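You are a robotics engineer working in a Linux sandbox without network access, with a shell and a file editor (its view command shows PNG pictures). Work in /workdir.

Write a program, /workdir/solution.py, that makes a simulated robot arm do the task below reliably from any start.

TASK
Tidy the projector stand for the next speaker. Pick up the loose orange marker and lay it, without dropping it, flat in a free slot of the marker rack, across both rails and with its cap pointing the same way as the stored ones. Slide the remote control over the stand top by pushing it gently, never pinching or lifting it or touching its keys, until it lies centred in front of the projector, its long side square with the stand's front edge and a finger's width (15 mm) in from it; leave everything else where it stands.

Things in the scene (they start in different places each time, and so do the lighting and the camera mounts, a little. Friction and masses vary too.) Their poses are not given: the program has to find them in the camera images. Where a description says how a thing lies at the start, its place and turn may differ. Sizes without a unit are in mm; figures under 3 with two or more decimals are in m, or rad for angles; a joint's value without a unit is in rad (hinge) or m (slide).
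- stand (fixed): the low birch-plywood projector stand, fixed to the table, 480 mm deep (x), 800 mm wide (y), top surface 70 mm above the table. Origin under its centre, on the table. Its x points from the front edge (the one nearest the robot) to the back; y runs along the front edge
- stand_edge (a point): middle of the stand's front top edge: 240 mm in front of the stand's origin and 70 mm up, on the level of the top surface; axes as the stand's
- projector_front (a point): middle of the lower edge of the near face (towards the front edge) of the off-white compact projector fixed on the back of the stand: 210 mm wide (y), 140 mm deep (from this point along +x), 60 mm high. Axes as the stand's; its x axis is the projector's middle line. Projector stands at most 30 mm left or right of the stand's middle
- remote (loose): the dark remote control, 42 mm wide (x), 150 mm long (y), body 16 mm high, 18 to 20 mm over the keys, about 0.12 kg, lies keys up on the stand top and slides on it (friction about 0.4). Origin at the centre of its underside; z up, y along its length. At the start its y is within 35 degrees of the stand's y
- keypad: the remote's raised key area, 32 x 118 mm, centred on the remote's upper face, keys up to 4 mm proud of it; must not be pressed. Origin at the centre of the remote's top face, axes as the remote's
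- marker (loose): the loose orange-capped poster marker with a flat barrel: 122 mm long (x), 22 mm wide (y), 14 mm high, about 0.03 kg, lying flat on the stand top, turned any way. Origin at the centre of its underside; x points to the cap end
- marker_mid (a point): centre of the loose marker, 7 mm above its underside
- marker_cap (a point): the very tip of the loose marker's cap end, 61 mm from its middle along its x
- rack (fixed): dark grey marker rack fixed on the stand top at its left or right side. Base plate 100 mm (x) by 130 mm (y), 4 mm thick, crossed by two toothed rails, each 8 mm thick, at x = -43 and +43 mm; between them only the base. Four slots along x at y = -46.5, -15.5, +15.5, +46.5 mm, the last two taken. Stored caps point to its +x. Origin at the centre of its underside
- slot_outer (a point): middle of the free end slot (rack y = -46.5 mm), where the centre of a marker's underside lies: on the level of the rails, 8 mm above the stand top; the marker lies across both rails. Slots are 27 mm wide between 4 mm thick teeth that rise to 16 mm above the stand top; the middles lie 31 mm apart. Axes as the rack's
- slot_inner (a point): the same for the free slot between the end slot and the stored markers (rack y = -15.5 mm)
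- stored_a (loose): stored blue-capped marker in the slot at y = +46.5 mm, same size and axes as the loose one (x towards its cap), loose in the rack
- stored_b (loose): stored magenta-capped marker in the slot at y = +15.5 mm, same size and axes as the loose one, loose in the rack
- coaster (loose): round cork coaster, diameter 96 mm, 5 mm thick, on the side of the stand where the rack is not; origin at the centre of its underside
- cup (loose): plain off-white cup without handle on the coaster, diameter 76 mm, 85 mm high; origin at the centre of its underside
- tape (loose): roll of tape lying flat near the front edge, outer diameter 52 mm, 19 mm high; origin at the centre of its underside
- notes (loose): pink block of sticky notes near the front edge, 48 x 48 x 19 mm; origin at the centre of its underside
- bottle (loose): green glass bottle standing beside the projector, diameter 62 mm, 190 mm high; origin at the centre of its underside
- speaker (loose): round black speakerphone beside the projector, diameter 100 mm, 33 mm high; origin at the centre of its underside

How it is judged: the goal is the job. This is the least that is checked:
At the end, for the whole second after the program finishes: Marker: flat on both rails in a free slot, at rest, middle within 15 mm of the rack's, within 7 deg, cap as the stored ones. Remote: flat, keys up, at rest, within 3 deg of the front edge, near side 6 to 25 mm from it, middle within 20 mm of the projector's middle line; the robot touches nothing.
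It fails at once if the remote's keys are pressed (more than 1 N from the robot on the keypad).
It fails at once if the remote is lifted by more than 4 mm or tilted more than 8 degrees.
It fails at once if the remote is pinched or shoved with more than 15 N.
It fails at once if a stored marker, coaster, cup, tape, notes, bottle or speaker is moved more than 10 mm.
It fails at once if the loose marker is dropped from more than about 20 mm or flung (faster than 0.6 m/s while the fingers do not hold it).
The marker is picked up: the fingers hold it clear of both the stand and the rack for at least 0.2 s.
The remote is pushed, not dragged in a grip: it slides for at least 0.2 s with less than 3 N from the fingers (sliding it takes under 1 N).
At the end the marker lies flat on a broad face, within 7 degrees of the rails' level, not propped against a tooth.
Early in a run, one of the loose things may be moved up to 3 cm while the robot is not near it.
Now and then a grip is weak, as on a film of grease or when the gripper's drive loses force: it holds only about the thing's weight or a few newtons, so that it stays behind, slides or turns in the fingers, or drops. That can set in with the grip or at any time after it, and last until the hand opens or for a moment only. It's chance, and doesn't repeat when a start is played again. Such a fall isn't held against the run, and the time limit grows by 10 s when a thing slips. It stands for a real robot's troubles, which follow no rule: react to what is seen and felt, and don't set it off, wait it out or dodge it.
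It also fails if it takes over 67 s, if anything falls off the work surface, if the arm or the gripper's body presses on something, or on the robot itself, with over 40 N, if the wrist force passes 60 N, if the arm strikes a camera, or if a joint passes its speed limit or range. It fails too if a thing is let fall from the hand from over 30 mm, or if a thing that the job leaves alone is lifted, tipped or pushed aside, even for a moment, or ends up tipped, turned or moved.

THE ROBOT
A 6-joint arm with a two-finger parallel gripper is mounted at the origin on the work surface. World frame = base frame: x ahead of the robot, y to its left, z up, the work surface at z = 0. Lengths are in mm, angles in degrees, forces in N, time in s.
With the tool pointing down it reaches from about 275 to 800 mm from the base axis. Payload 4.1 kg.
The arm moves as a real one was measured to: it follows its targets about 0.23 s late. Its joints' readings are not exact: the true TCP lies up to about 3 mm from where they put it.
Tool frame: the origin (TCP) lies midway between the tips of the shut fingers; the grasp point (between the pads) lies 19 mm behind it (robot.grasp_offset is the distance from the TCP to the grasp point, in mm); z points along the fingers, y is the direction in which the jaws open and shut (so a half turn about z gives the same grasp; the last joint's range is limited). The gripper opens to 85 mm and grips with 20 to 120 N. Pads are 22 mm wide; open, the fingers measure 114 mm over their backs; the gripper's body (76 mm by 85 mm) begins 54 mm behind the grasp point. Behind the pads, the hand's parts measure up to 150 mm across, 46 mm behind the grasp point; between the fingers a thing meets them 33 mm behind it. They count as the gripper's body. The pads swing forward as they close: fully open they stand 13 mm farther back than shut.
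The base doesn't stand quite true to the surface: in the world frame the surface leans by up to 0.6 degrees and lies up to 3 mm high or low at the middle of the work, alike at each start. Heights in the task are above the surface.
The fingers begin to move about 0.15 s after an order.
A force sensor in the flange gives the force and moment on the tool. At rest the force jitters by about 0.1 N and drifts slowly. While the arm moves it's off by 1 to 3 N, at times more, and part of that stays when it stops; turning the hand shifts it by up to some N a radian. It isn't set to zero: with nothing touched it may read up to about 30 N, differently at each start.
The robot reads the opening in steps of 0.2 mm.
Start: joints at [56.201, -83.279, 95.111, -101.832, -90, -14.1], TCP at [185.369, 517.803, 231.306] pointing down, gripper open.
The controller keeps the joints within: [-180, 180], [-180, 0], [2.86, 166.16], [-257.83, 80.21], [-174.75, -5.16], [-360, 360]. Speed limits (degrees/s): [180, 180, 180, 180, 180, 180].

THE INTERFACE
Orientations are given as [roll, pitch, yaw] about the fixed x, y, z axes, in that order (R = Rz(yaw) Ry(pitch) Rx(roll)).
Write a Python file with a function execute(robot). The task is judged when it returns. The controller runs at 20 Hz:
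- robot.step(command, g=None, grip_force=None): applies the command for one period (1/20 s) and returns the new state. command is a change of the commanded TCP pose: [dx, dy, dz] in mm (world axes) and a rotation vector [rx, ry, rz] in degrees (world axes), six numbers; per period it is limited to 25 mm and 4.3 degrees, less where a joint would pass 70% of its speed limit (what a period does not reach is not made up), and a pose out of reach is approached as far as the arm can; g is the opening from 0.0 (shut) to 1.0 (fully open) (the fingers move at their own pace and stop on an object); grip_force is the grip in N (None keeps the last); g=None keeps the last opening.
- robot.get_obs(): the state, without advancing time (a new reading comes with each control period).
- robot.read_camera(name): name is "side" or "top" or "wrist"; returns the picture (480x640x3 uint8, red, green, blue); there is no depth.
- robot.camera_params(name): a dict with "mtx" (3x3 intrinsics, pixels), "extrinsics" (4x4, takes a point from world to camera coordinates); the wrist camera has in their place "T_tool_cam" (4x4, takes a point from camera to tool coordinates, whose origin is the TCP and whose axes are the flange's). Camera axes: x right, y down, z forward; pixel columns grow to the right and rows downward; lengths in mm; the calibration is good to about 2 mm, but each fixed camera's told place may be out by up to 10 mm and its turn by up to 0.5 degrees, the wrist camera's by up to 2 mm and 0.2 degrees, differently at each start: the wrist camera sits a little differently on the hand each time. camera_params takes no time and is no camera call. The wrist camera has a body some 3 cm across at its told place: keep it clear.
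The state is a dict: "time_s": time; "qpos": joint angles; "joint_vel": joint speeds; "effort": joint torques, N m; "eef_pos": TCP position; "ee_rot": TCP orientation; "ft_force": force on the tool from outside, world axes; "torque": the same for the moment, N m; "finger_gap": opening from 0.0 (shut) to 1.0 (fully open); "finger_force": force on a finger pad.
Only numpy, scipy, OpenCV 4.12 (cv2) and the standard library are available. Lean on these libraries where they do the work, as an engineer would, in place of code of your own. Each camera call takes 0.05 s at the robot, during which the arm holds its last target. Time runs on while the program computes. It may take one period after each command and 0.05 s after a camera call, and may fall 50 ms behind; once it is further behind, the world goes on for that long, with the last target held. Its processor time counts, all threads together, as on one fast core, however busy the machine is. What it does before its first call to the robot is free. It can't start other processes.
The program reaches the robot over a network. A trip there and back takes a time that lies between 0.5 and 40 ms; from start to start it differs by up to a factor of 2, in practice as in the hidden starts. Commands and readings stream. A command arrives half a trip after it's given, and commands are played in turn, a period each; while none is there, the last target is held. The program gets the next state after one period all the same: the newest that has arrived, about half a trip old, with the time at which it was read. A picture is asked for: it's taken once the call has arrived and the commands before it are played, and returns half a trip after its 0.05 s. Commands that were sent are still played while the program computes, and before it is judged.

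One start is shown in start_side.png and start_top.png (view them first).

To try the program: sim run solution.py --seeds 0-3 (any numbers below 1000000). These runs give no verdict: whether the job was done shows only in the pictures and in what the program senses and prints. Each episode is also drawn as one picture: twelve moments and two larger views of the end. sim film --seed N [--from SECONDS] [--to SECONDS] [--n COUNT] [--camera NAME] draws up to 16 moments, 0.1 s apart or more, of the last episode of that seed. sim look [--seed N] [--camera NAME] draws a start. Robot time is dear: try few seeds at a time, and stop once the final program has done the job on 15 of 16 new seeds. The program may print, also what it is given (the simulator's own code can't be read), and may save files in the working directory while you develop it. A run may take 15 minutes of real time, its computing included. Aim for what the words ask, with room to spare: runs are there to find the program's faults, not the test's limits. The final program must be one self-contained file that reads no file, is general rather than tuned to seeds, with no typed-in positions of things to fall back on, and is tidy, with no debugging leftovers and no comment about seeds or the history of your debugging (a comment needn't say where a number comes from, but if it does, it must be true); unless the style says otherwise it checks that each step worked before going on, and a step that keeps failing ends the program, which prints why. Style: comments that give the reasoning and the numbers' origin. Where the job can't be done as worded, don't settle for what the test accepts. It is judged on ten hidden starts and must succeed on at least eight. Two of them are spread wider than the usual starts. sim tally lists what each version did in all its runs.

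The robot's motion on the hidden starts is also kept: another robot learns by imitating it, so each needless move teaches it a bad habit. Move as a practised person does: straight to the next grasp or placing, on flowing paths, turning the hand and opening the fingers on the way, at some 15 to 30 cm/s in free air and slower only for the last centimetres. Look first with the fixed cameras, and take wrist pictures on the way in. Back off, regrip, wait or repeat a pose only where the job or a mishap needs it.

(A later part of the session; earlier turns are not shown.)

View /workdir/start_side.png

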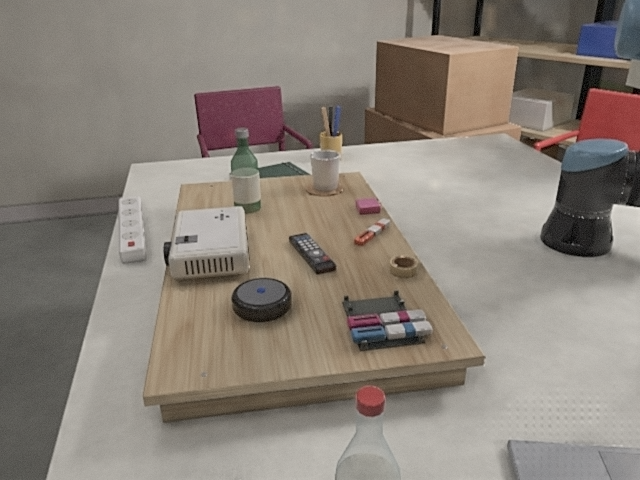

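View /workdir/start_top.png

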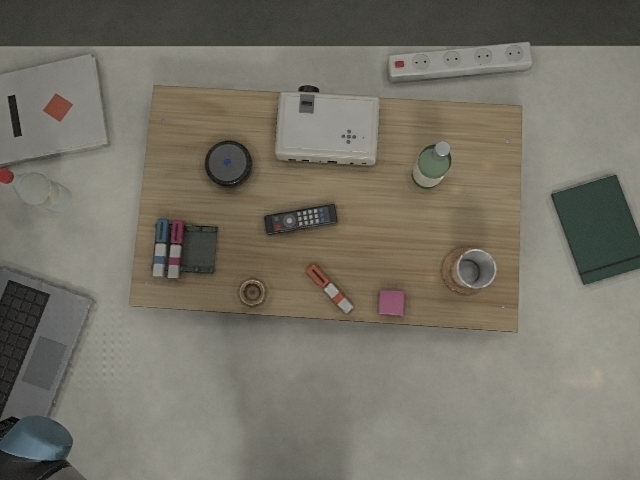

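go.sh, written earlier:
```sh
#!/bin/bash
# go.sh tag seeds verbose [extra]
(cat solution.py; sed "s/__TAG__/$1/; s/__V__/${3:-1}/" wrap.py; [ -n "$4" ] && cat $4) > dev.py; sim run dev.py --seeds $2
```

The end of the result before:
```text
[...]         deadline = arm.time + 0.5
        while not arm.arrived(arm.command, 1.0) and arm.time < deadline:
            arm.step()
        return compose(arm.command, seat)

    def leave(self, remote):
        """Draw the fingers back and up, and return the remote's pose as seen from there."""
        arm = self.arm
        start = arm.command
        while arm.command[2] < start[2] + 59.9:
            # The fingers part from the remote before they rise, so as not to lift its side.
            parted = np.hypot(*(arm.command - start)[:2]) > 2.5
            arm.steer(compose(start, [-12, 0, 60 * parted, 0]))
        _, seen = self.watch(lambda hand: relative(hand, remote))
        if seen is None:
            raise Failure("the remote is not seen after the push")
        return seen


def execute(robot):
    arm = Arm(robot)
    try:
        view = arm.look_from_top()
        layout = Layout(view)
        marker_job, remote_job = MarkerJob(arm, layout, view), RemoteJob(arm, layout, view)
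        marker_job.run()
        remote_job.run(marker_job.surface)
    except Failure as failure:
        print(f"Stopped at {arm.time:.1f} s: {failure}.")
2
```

```bash
cd /workdir; python3 - <<'E'
import pickle,glob,numpy as np
for f in sorted(glob.glob('d/run_[cdefg]_*')):
    L=pickle.load(open(f,'rb')); S=L['steps']; F=np.array([o['ft_force'] for c,o,g in S]); z=np.array([o['eef_pos'][2] for c,o,g in S]); g=np.array([g for c,o,g in S]); cz=np.array([c[2] for c,o,g in S])
    d=np.array([F[i]-np.median(F[max(0,i-12):max(i,1)],0) for i in range(len(F))])
    push=(g>.9)&(z<70); down=(cz<0)&(z>92)
    if push.any(): print(f,'push lateral %.1f z %.1f'%(np.hypot(*d[push,:2].T).max(),abs(d[push,2]).max()),'descent up %.1f'%d[down,2].max())
E
```

```text
d/run_c_1034.pkl push lateral 2.0 z 1.6 descent up 1.8
d/run_c_1256.pkl push lateral 2.0 z 1.6 descent up 3.5
d/run_c_1993.pkl push lateral 2.2 z 1.8 descent up 1.7
d/run_c_33.pkl push lateral 1.8 z 1.7 descent up 2.0
d/run_c_3756.pkl push lateral 2.2 z 1.2 descent up 1.8
d/run_c_4975.pkl push lateral 3.0 z 1.6 descent up 1.9
d/run_d_33.pkl push lateral 1.7 z 1.6 descent up 2.6
d/run_d_4215.pkl push lateral 1.8 z 1.6 descent up 3.0
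d/run_d_4975.pkl push lateral 2.0 z 1.6 descent up 2.6
d/run_e_1496.pkl push lateral 2.0 z 1.3 descent up 2.9
d/run_e_1596.pkl push lateral 1.8 z 1.5 descent up 2.4
d/run_e_2169.pkl push lateral 2.5 z 1.2 descent up 2.6
d/run_e_259.pkl push lateral 2.0 z 1.6 descent up 2.7
d/run_e_3156.pkl push lateral 1.6 z 1.9 descent up 1.6
d/run_e_4081.pkl push lateral 1.9 z 1.5 descent up 1.6
d/run_e_57.pkl push lateral 1.9 z 1.3 descent up 2.0
d/run_e_777.pkl push lateral 2.2 z 1.8 descent up 1.8
d/run_f_1088.pkl push lateral 2.3 z 1.5 descent up 2.8
d/run_f_339.pkl push lateral 2.0 z 1.2 descent up 2.5
d/run_g_4238.pkl push lateral 1.5 z 1.5 descent up 3.0
d/run_g_915.pkl push lateral 1.6 z 1.9 descent up 2.5
```

```bash
cd /workdir; python3 - <<'E'
s=open('solution.py').read()
def rep(a,b):
    global s
    assert a in s,a
    s=s.replace(a,b)
rep("TOUCH_FORCE = 4.0   # above the sensor's 1 to 3 N of error in motion","TOUCH_FORCE = 4.0   # N while creeping; twice that at speed, where 3.5 N of noise was measured")
rep("def sink(arm, target, slow_from, creep, limit):","def sink(arm, target, slow_from, creep=CREEP):")
rep("is pushed up by more than `limit` N.","meets something.")
rep("    touched = arm.force()[2] - zero[2] > limit\n","    touched = arm.force()[2] - zero[2] > TOUCH_FORCE * (1 + ramp(-arm.velocity[2], 15, 50))\n")
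rep("        elif sink(arm, target, *((20, CREEP) if wary else (4, 35)), limit=6):","        elif sink(arm, target, 20) if wary else sink(arm, target, 4, creep=35):")
rep("sink(arm, target, slow_from, CREEP, TOUCH_FORCE)","sink(arm, target, slow_from)")
rep("""        floor = np.r_[arm.command[:2], self.surface - 8, arm.command[3]]
        while not (arm.arrived(floor, 1) or sink(arm, floor, 30, CREEP, TOUCH_FORCE)):
            pass
""","""        floor = np.r_[arm.command[:2], self.surface - 8, arm.command[3]]
        self.lower(floor, 30)
""")
rep('"""Lower the marker until it touches down or the hand has come to `target`."""','"""Lower the hand until it, or the marker in it, touches down or it is at `target`."""')
rep("while arm.distance(target) > 3:\n            arm.steer","while arm.distance(target) > 1.5:\n            arm.steer")
rep("speed=SPEED, sink=150.0","speed=SPEED, descent=150.0");rep("else sink)","else descent)");rep("sink=min(creep","descent=min(creep");rep("sink=70)","descent=70)")
rep("    return track is not None and np.all(np.abs(relative(slot, track.pose)[[0, 1, 3]]) < [10, 4, 4.5])","""    if track is None:
        return False
    return np.all(np.abs(relative(slot, track.pose)[[0, 1, 3]]) < [10, 4, 4.5])""")
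rep("""        poses = {name: relative(self.top_goal, self.top[name]) for name in names if name in self.top}
""","""        poses = {name: relative(self.top_goal, pose)
                 for name, pose in self.top.items() if name in names}
""")
rep("def plan_stance(remote, points):","def plan_stance(remote, points, margin):")
rep("""        if room >= MARGIN:
            return opening""","""        if room >= margin:
            return opening""")
rep("""        # Half sizes of the fingers, the linkage and, if lower than the projector, the body.
""","""        # Half sizes of the fingers, the linkage and the body. The body begins 73 mm above the
        # TCP, so it only counts when that is near the projector's 60 mm.
""")
a=s.index("    def run(self, surface):");b=s.index("        def stance_pose")
s=s[:a]+'''    def run(self, surface):
        # Things may have been moved since the first look.
        self.survey(self.arm.look_from_top(), ("remote", "tape", "notes"))
        self.remote = self.top["remote"] + self.layout.shift
        self.remote[2] = surface
        for attempt in range(3):
            try:
                self.get_behind(MARGIN + 10 * attempt)  # more room, in case that was the trouble
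                lead, shift = plan_push(relative(self.goal, self.remote),
                                        self.outlines("tape", "notes"))
                self.push(lead, shift)
            except Mishap as mishap:
                print(f"{self.arm.time:.1f} s, remote: {mishap}")
                self.draw_back()
                continue
            self.draw_back()
            if self.watch(self.remote.copy()) is None:
                print(f"{self.arm.time:.1f} s, remote: it is not seen after the push")
                continue
            off = relative(self.goal, self.remote)
            report = (f"{EDGE_GAP + off[0]:.1f} mm from the edge, {off[1]:.1f} mm off the middle "
                      f"line and {off[3]:.1f} deg out of square")
            # About half of what the task allows.
            if abs(off[0]) < 5 and abs(off[1] - shift) < 7 and abs(off[3]) < 1.8:
                print(f"The remote lies {report}.")
                return
            if off[0] < 3:  # pushing from behind can only bring it nearer to the edge
                raise Failure(f"the remote lies {report}, too far forward for another push")
        raise Failure("the remote could not be pushed to its place in three attempts")

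    def get_behind(self, margin):
        arm, layout = self.arm, self.layout
        track = Track(REMOTE, self.remote, 3)
        goal = self.top_goal + layout.shift if self.goal is None else self.goal
        arm.opening, stance = plan_stance(relative(goal, self.remote),
                                          self.outlines("projector", "speaker", "bottle"), margin)

'''+s[b:]
rep("""        self.goal = None

""","""        self.goal = self.remote = None  # both as the wrist camera sees them

""")
rep("""            self.goal[2] = track.pose[2]
        return track.pose
""","""            self.goal[2] = track.pose[2]
        self.remote = track.pose
""")
a=s.index("    def watch(self");b=s.index("        seat[[0, 3]]")
s=s[:a]+'''    def watch(self, expected, in_hand=False):
        """Measure the remote and, once it is in view, the stand's edge. `expected` is the remote's
        pose, in the hand's frame if `in_hand`. Returns its pose in the hand's frame, or None."""
        view = self.arm.look()
        edge = Track(FRONT_EDGE, compose(self.goal, [-EDGE_GAP - 21, 0, 0, 0]), 0.1)
        if edge.add(view, reaches=(20, 5)) and len(edge.rows) > 40:  # about 90 mm of it, or more
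            self.goal = compose(edge.pose, [EDGE_GAP + 21, relative(edge.pose, self.goal)[1], 0, 0])
        if in_hand:
            expected = compose(view.hand, expected)
        track = Track(REMOTE, np.r_[expected[:2], self.goal[2], expected[3]], 0.3)
        if not (track.add(view, reaches=(25, 5)) or track.find(view, 30, 16)):
            return None
        self.remote = track.pose
        return relative(view.hand, track.pose)

    def push(self, lead, shift):
        arm = self.arm
        # Where the remote sits against the fingers. The path is steered for this point, ahead
        # of the lagging arm, and the pictures keep it true.
        seat = relative(arm.command, self.remote)
'''+s[b:]
rep("        gone, misses, marks = 0.0, 0, list(np.arange(4, relative(self.goal, remote)[0] - 20, 50))\n","        marks = list(np.arange(4, relative(self.goal, self.remote)[0] - 20, 50))\n        gone, misses = 0.0, 0\n")
rep('raise Failure("the remote is blocked")','raise Mishap("the push is blocked")')
rep("# sliding takes under 1 N","# sliding takes under 1 N, noise 3 N")
a=s.index("                hand, seen = self.watch(lambda");b=s.index("def execute")
s=s[:a]+'''                seen = self.watch(seat, in_hand=True)
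                misses = 0 if seen is not None else misses + 1
                if misses > 1:
                    raise Mishap("it is no longer seen in front of the fingers")
                if seen is not None:
                    seat[1] = seen[1]
                    if abs(wrap(seen[3] - 180)) < 1 and seen[0] < CONTACT + 4:  # on both fingers
                        seat[0] = seen[0]
        deadline = arm.time + 0.5
        while not arm.arrived(arm.command, 1.0) and arm.time < deadline:
            arm.step()
        self.remote = compose(arm.command, seat)

    def draw_back(self):
        """Part the fingers from the remote before they rise, so as not to lift its side."""
        arm = self.arm
        start = arm.command
        while arm.command[2] < start[2] + 59.9:
            parted = np.hypot(*(arm.command - start)[:2]) > 2.5
            arm.steer(compose(start, [-12, 0, 60 * parted, 0]))


'''+s[b:]
rep("self.watch(self.remote.copy())","self.watch(self.remote)")
rep("  # about 90 mm of it, or more","  # enough to give its direction")
rep("# cell size, and the least score (well below the lowest seen for the real thing).","# cell size, and the least score that counts as found.")
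rep("# room kept from other things: about twice the top camera's relative error","# room kept from other things: covers the top camera's 2 mm pixels")
rep("SKEW = 28.0         # in trials the pads did not slide along the remote at this angle","SKEW = 28.0         # in trials the remote slid under 4 mm along the pads at this angle")
rep("The top camera gives the layout to about 15 mm.","The top camera gives the layout to within 20 mm.")
rep("target to about 1 mm while","target to a millimetre or two while")
open('solution.py','w').write(s)
E
python3 -m pyflakes solution.py 2>&1 | head; awk 'length>100' solution.py; sim run solution.py --seeds 100-107
```

```text
seed 100: ran (17.6 s, 0.08 s of it while the program computed)
  peaks (forces smoothed over 0.04 s; joint_speed as a share of its limit): {'wrist_N': 10.84, 'joint_speed': 0.44}
  printed:
    The remote lies 14.3 mm from the edge, 0.2 mm off the middle line and 0.0 deg out of square.
seed 101: ran (16.69 s, 0.09 s of it while the program computed)
  peaks (forces smoothed over 0.04 s; joint_speed as a share of its limit): {'wrist_N': 14.18, 'joint_speed': 0.37}
  printed:
    The remote lies 15.9 mm from the edge, 0.4 mm off the middle line and 0.1 deg out of square.
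seed 102: ran (16.78 s, 0.14 s of it while the program computed)
  peaks (forces smoothed over 0.04 s; joint_speed as a share of its limit): {'wrist_N': 19.01, 'joint_speed': 0.4}
  printed:
    The remote lies 15.8 mm from the edge, 0.8 mm off the middle line and -0.0 deg out of square.
seed 103: ran (17.1 s, 0.1 s of it while the program computed)
  peaks (forces smoothed over 0.04 s; joint_speed as a share of its limit): {'wrist_N': 12.44, 'joint_speed': 0.39}
  printed:
    The remote lies 15.6 mm from the edge, 0.5 mm off the middle line and -0.1 deg out of square.
seed 104: ran (16.11 s, 0.17 s of it while the program computed)
  peaks (forces smoothed over 0.04 s; joint_speed as a share of its limit): {'wrist_N': 13.84, 'joint_speed': 0.35}
  printed:
    The remote lies 15.1 mm from the edge, 0.3 mm off the middle line and 0.0 deg out of square.
seed 105: ran (16.76 s, 0.09 s of it while the program computed)
  peaks (forces smoothed over 0.04 s; joint_speed as a share of its limit): {'wrist_N': 17.41, 'joint_speed': 0.43}
  printed:
    The remote lies 15.4 mm from the edge, 0.0 mm off the middle line and 0.1 deg out of square.
seed 106: ran (16.67 s, 0.17 s of it while the program computed)
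  peaks (forces smoothed over 0.04 s; joint_speed as a share of its limit): {'wrist_N': 18.71, 'joint_speed': 0.32}
  printed:
    The remote lies 15.5 mm from the edge, 0.9 mm off the middle line and 0.1 deg out of square.
seed 107: ran (16.64 s, 0.11 s of it while the program computed)
  peaks (forces smoothed over 0.04 s; joint_speed as a share of its limit): {'wrist_N': 20.96, 'joint_speed': 0.3}
  printed:
    The remote lies 15.8 mm from the edge, 0.4 mm off the middle line and 0.1 deg out of square.
seed 100 drawn, picture: /workdir/pics/film_42_100.png
seed 101 drawn, picture: /workdir/pics/film_42_101.png
seed 102 drawn, picture: /workdir/pics/film_42_102.png
seed 103 drawn, picture: /workdir/pics/film_42_103.png
seed 104 drawn, picture: /workdir/pics/film_42_104.png
seed 105 drawn, picture: /workdir/pics/film_42_105.png
seed 106 drawn, picture: /workdir/pics/film_42_106.png
seed 107 drawn, picture: /workdir/pics/film_42_107.png
8 run
```

```bash
cd /workdir; sim run solution.py --seeds 108-115 | grep -v drawn; python3 - <<'E'
import cv2,glob,numpy as np
for part,r in enumerate((range(100,108),range(108,116))):
    o=[]
    for s in r:
        im=cv2.imread(sorted(glob.glob(f'pics/film_*_{s}.png'))[-1])[675:]; o.append(np.hstack([im[:260,:600],im[70:330,660:1140]]))
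    cv2.imwrite(f'e{part}.png',np.vstack([np.hstack(o[k:k+2]) for k in range(0,8,2)]))
E
```

View /workdir/e0.png

View /workdir/e1.png

```text
seed 108: ran (17.81 s, 0.18 s of it while the program computed)
  peaks (forces smoothed over 0.04 s; joint_speed as a share of its limit): {'wrist_N': 11.12, 'joint_speed': 0.42}
  printed:
    The remote lies 15.2 mm from the edge, 0.3 mm off the middle line and -0.1 deg out of square.
seed 109: ran (17.87 s, 0.18 s of it while the program computed)
  peaks (forces smoothed over 0.04 s; joint_speed as a share of its limit): {'wrist_N': 14.12, 'joint_speed': 0.37}
  printed:
    The remote lies 15.7 mm from the edge, 0.6 mm off the middle line and -0.2 deg out of square.
seed 110: ran (17.36 s, 0.21 s of it while the program computed)
  peaks (forces smoothed over 0.04 s; joint_speed as a share of its limit): {'wrist_N': 15.11, 'joint_speed': 0.39}
  printed:
    The remote lies 15.6 mm from the edge, 0.3 mm off the middle line and -0.1 deg out of square.
seed 111: ran (17.41 s, 0.27 s of it while the program computed)
  peaks (forces smoothed over 0.04 s; joint_speed as a share of its limit): {'wrist_N': 13.52, 'joint_speed': 0.44}
  printed:
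    The remote lies 15.7 mm from the edge, 0.6 mm off the middle line and -0.0 deg out of square.
seed 112: ran (17.57 s, 0.12 s of it while the program computed)
  peaks (forces smoothed over 0.04 s; joint_speed as a share of its limit): {'wrist_N': 20.49, 'joint_speed': 0.45}
  printed:
    The remote lies 14.8 mm from the edge, -0.2 mm off the middle line and 0.1 deg out of square.
seed 113: ran (18.32 s, 0.12 s of it while the program computed)
  peaks (forces smoothed over 0.04 s; joint_speed as a share of its limit): {'wrist_N': 11.39, 'joint_speed': 0.33}
  printed:
    The remote lies 16.0 mm from the edge, 0.7 mm off the middle line and -0.1 deg out of square.
seed 114: ran (16.92 s, 0.2 s of it while the program computed)
  peaks (forces smoothed over 0.04 s; joint_speed as a share of its limit): {'wrist_N': 16.3, 'joint_speed': 0.42}
  printed:
    The remote lies 15.6 mm from the edge, 0.8 mm off the middle line and -0.1 deg out of square.
seed 115: ran (16.02 s, 0.19 s of it while the program computed)
  peaks (forces smoothed over 0.04 s; joint_speed as a share of its limit): {'wrist_N': 14.27, 'joint_speed': 0.29}
  printed:
    The remote lies 16.1 mm from the edge, 0.6 mm off the middle line and -0.1 deg out of square.
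8 run
```

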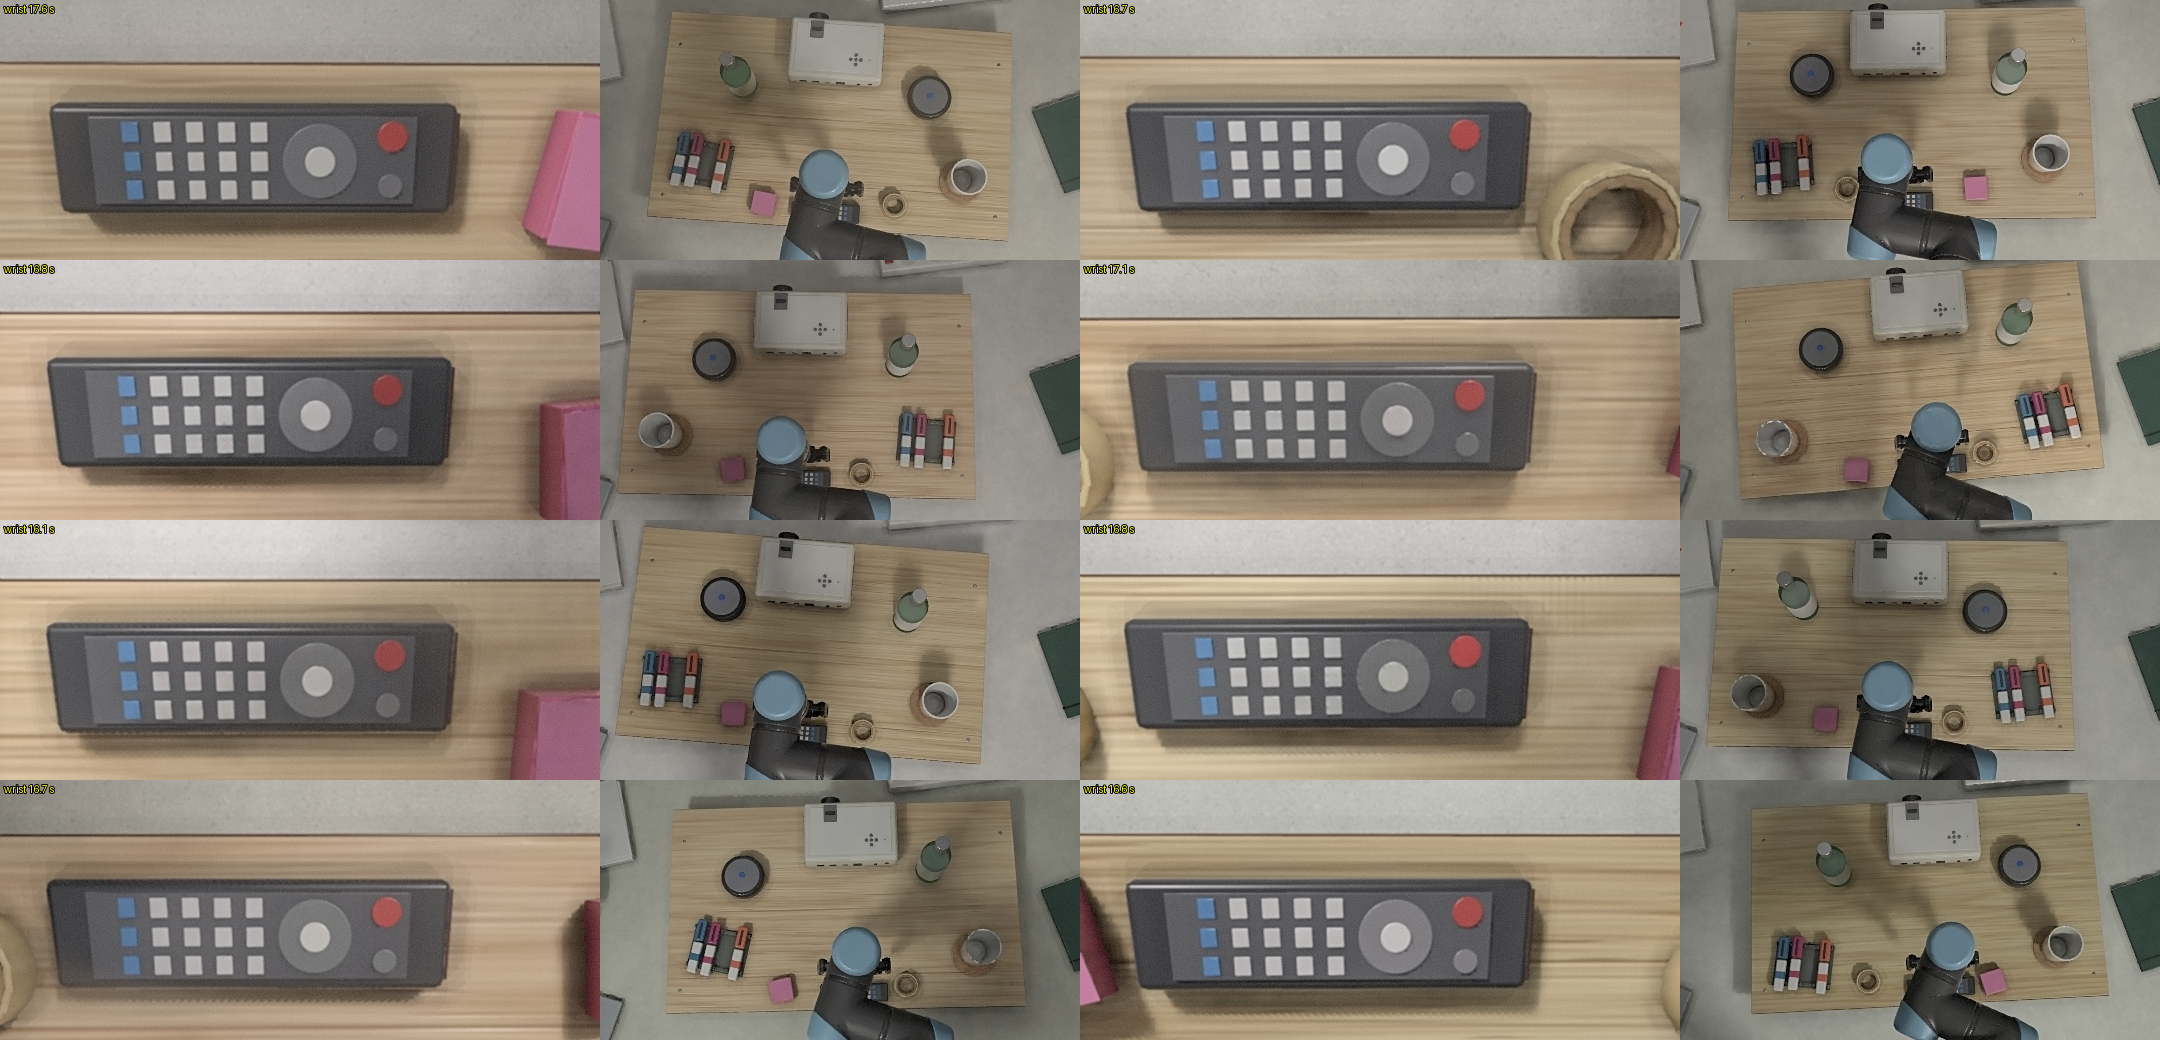

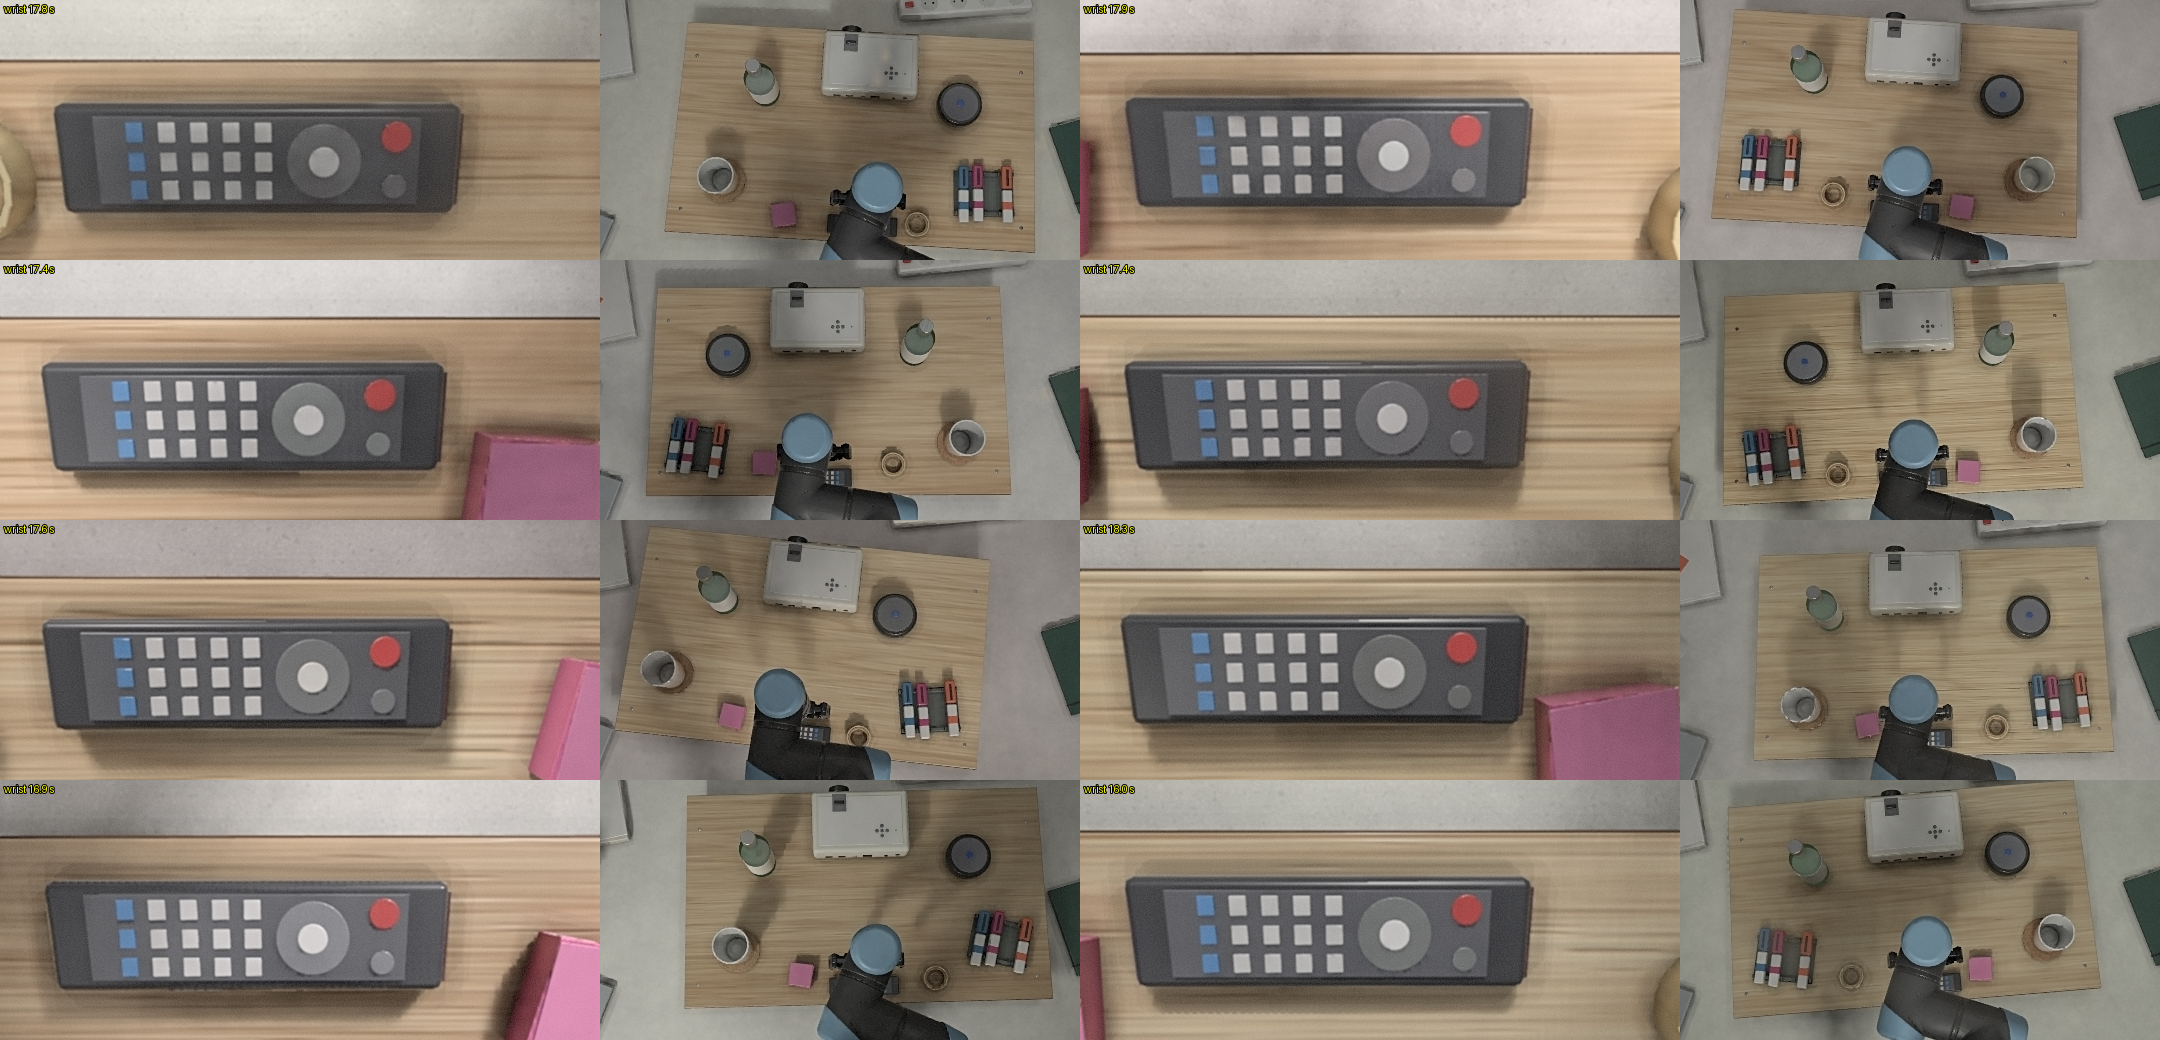

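```bash
cd /workdir; sim tally | cut -c1-170 | tail -40; grep -nE "open\(|pickle|seed|imread|TODO|print\(" solution.py; wc -l solution.py; mkdir -p dev && mv *.py go.sh x_drop.tpl m.png m2.png e0.png e1.png d L dev/ && mv dev/solution.py . && rm -rf __pycache__; ls
```

```text
versions 1-5: 12 runs
version 6, dev.py: 3 runs, on seeds 8-10; peak wrist force 16 N, highest fall 0 mm, largest shift of a thing to be left alone 0 mm
version 7, dev.py: 8 runs, on seeds 20-27; peak wrist force 20 N, highest fall 0 mm, largest shift of a thing to be left alone 0 mm
version 8, dev.py: 1 runs, on seeds 28; peak wrist force 15 N, highest fall 3 mm, largest shift of a thing to be left alone 0 mm
version 9, dev.py: 1 runs, on seeds 29; peak wrist force 18 N, highest fall 26 mm, largest shift of a thing to be left alone 0 mm
version 10, dev.py: 1 runs, on seeds 30; peak wrist force 11 N, highest fall 0 mm, largest shift of a thing to be left alone 0 mm
version 11, dev.py: 2 runs, on seeds 31-32; peak wrist force 12 N, highest fall 28 mm, largest shift of a thing to be left alone 0 mm
version 12, dev.py: 1 runs, on seeds 33; peak wrist force 27 N, highest fall 9 mm, largest shift of a thing to be left alone 3 mm
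version 13, dev.py: 1 runs, on seeds 32; peak wrist force 46 N, highest fall 23 mm, largest shift of a thing to be left alone 0 mm
version 14, dev.py: 1 runs, on seeds 33; peak wrist force 50 N, highest fall 13 mm, largest shift of a thing to be left alone 2 mm
version 15, dev.py: 1 runs, on seeds 33; peak wrist force 25 N, highest fall 13 mm, largest shift of a thing to be left alone 0 mm
version 16, dev.py: 2 runs, on seeds 34-35; peak wrist force 29 N, highest fall 17 mm, largest shift of a thing to be left alone 0 mm
version 17, solution.py as it stands: 16 runs, on seeds 100-115; peak wrist force 21 N, highest fall 0 mm, largest shift of a thing to be left alone 0 mm
657:                print(f"{self.arm.time:.1f} s, marker: {mishap}")
997:                print(f"{self.arm.time:.1f} s, remote: {mishap}")
1002:                print(f"{self.arm.time:.1f} s, remote: it is not seen after the push")
1009:                print(f"The remote lies {report}.")
1113:        print(f"Stopped at {arm.time:.1f} s: {failure}.")
1113 solution.py
dev
pics
solution.py
start_side.png
start_top.png
```

```bash
cd /workdir; grep -nE "^(class|def) |^    def " solution.py | awk -F'[ (:]+' '{print $3}' | sort | uniq -c | sort -rn | head -4; grep -nE "^# ---" solution.py; sed -n 640,810p solution.py
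```

```text
      7 __init__
      2 run
      1 wrap
      1 within
32:# ---------------------------------------------------------------------------------- geometry
95:# ------------------------------------------------------------------------------------ models
155:# ------------------------------------------------------------------------------------ vision
410:# --------------------------------------------------------------------------------------- arm
593:# ------------------------------------------------------------------------------------ marker
869:# ------------------------------------------------------------------------------------ remote
        self.fallen = False  # after a fall it may be propped up on something
        self.rack = None     # the rack's pose, once the wrist camera has seen it
        self.held = None     # the marker's pose in the hand
        self.band = None     # its band in the wrist picture when it was gripped
        self.droop = 0.0     # how much lower than `held` says a part of it may have slipped

    @property
    def surface(self):
        return STAND_TOP if self.home is None else self.home[2]

    def run(self):
        for attempts_left in (4, 3, 2, 1, 0):
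            try:
                self.pick()
                self.lay(self.carry())
                return
            except Mishap as mishap:
                print(f"{self.arm.time:.1f} s, marker: {mishap}")
            if attempts_left and not self.find_again():
                return
        raise Failure("the marker could not be racked in five attempts")

    def grasp_pose(self):
        """Grip at the middle, so the weight cannot turn the marker, with the camera over the
        barrel. At the rack the camera then faces the front edge, as it must for pushing."""
        pose = compose(self.marker.pose, [0, 0, TIP_HEIGHT, 180])
        if self.home is not None:  # the height of a tilted marker cannot be trusted
            pose[2] = self.surface + TIP_HEIGHT
        return pose

    def hand_for(self, marker):
        return compose(marker, invert(self.held))

    def pick(self):
        arm = self.arm
        arm.opening = PICK_OPENING
        # From 70 mm up both of the marker's ends are in view; their distance gives the height.
        approach(arm, self.marker, self.grasp_pose, look_height=70, top=165, wary=self.fallen)
        if self.home is None:
            self.home = self.marker.pose
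        arm.opening = 0
        for count in range(20):
            before = arm.gap
            arm.step()
            if count > 3 and arm.gap < PICK_OPENING - 5 and abs(before - arm.gap) < 0.5:
                break
        self.held = np.array([relative(arm.pose, self.marker.pose)[0], 0,
                              self.surface - arm.pose[2], 180])
        if 11 < arm.gap < 17:
            self.put_back()
            self.tip_over()
            raise Mishap("it stood on its narrow side")
        if not 19 < arm.gap < 25:
            raise Mishap(f"the fingers shut to {arm.gap:.0f} mm, not on its 22 mm width")
        if arm.state["finger_force"] < GRIP_FORCE / 2:
            raise Mishap("the grip is weak")
        # Marker and rack are both measured by the wrist camera, so its mounting error cancels.
        view = arm.look()
        gripped = Track(MARKER, compose(view.hand, self.held), 0.3)
        self.band, self.droop = band_in(view), 0.0
        level = gripped.add(view) and self.band is not None and (
            not self.fallen or abs(self.marker.pose[2] - self.surface) < 4)
        if not level:
            self.put_back()
            raise Mishap("it does not lie level in the fingers")
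        # The pads set its direction; the middle of the visible barrel says where it lies.
        barrel = relative(view.hand, compose(gripped.pose, [-40, 0, 0, 0]))
        self.held[:2] = barrel[0] - 40, barrel[1]

    def check_grip(self, view):
        """The band moves 4 pixels per mm that the marker slides along, about 1 per mm that it
        sinks, and 1 per 2 deg of tilt, which lowers one rail's spot by 1.5 mm."""
        band = band_in(view)
        slip = np.inf if band is None else np.abs(band - self.band).max()
        if slip > 8:  # its low end could brush things on the way
            self.put_back()
            raise Mishap("it shifted in the fingers")
        self.droop = 1.5 * slip if slip > 2 else 0.0

    def check_held(self):
        if self.arm.gap < 11:
            self.fallen = True
            raise Mishap("it slipped out of the fingers")

    def carry(self):
        """Carry the marker to just above the slot, and return the slot's pose."""
        arm = self.arm
        rack = Track(RACK, np.r_[self.top_rack[:2], self.surface, self.top_rack[3]], 3)
        side = np.sign(relative(compose(rack.pose, SLOT), arm.command)[1])
        # The held marker hides the rack's outer edge from 28 mm short of the slot on the outer
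        # side to 8 mm on the inner side. So that edge is measured at the first two of these
        # distances; the last picture, in line, adds the far teeth and with them the height.
        marks = [75, 45, 4] if side < 0 else [70, 25, 4]
        start, lifted, misses, sidestep = arm.command, False, 0, 0
        while marks:
            clear = self.surface + CARRY_HEIGHT + self.droop - self.held[2]
            slot = compose(rack.pose, SLOT)
            turn_left = abs(arm.error(self.hand_for(slot))[3])
            # Finish turning first, so that the last stretch runs straight across the slots.
            short = side * min(6 * turn_left, 80) + sidestep
            target = self.hand_for(compose(slot, [0, short, 0, 0]))
            if rack.seen and arm.distance(self.hand_for(slot)) < 5 and not sidestep:
                arm.steer(target, clear - 16, descent=70)  # still 10 mm above the teeth
            else:
                arm.travel(target, clear, slope=0.1, top=clear + 10)
            self.check_held()
            if arm.state["finger_force"] < GRIP_FORCE / 3 and arm.pose[2] < start[2] + 5:
                arm.halt()  # it has hardly left the stand: back down for a new grip
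                self.move_to(start, within=3)
                raise Mishap("the grip gave way")
            left = relative(self.hand_for(compose(slot, [0, sidestep, 0, 0])), arm.pose)
            due = np.hypot(*left[:2]) < marks[0] and abs(left[3]) < marks[0] / 3
            if not due and (lifted or arm.pose[2] < clear - 25):
                continue
            lifted, view = True, arm.look()
            self.check_grip(view)
            if not due:
                continue
            view.cover(view.blind, compose(view.hand, self.held), box(-63, 63, -12, 12, 0, 15))
            seen = rack.find(view, 35, 4)
            if seen:
                self.rack = rack.pose
                self.layout.shift = (rack.pose - self.top_rack) * [1, 1, 1, 0]
            if len(marks) > 1 or (seen and np.sum(rack.rows[:, 1] < -63) >= 8):
                marks.pop(0)
            elif (misses := misses + 1) > 4:
                self.put_back()
                raise Mishap("the wrist camera does not see the rack")
            else:
                sidestep = 12  # towards the inner slot, which uncovers the outer edge
        return compose(rack.pose, SLOT)

    def lower(self, target, slow_from):
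        """Lower the hand until it, or the marker in it, touches down or it is at `target`."""
        arm = self.arm
        deadline = arm.time + 6
        while arm.distance(target) > 1.5:
            arm.steer(target, arm.command[2])
        while not arm.arrived(target, 0.7) and arm.time < deadline:
            self.check_held()
            if sink(arm, target, slow_from):
                return

    def release(self):
        arm = self.arm
        arm.opening = PICK_OPENING
        deadline = arm.time + 1
        while arm.gap < 28 and arm.time < deadline:
            arm.steer(arm.command)

    def put_back(self):
        """Set the marker down where it first lay, which levels it for a new grip."""
        arm = self.arm
        target = self.hand_for(self.home)
        # Close to home it goes straight down; from farther off, with room for a hanging end.
        while arm.distance(target) > 12:
            self.check_held()
            arm.travel(target, self.surface + CARRY_HEIGHT + 25, slope=0)
        target[2] = self.surface  # however it is held, marker or fingertips touch by then
        self.lower(target, 18)
        self.fallen = False

    def tip_over(self):
        """Tip the marker between the fingers from its narrow side, towards the free middle.

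        Pushed low or level it only slides. A fingertip that meets it near the top and rises as it
        goes rolls it over its far edge, past the 32 deg at which it falls by itself.
        """
        arm = self.arm
        self.release()
        # That takes the height to a millimetre, so the fingertips feel for the stand first.
```

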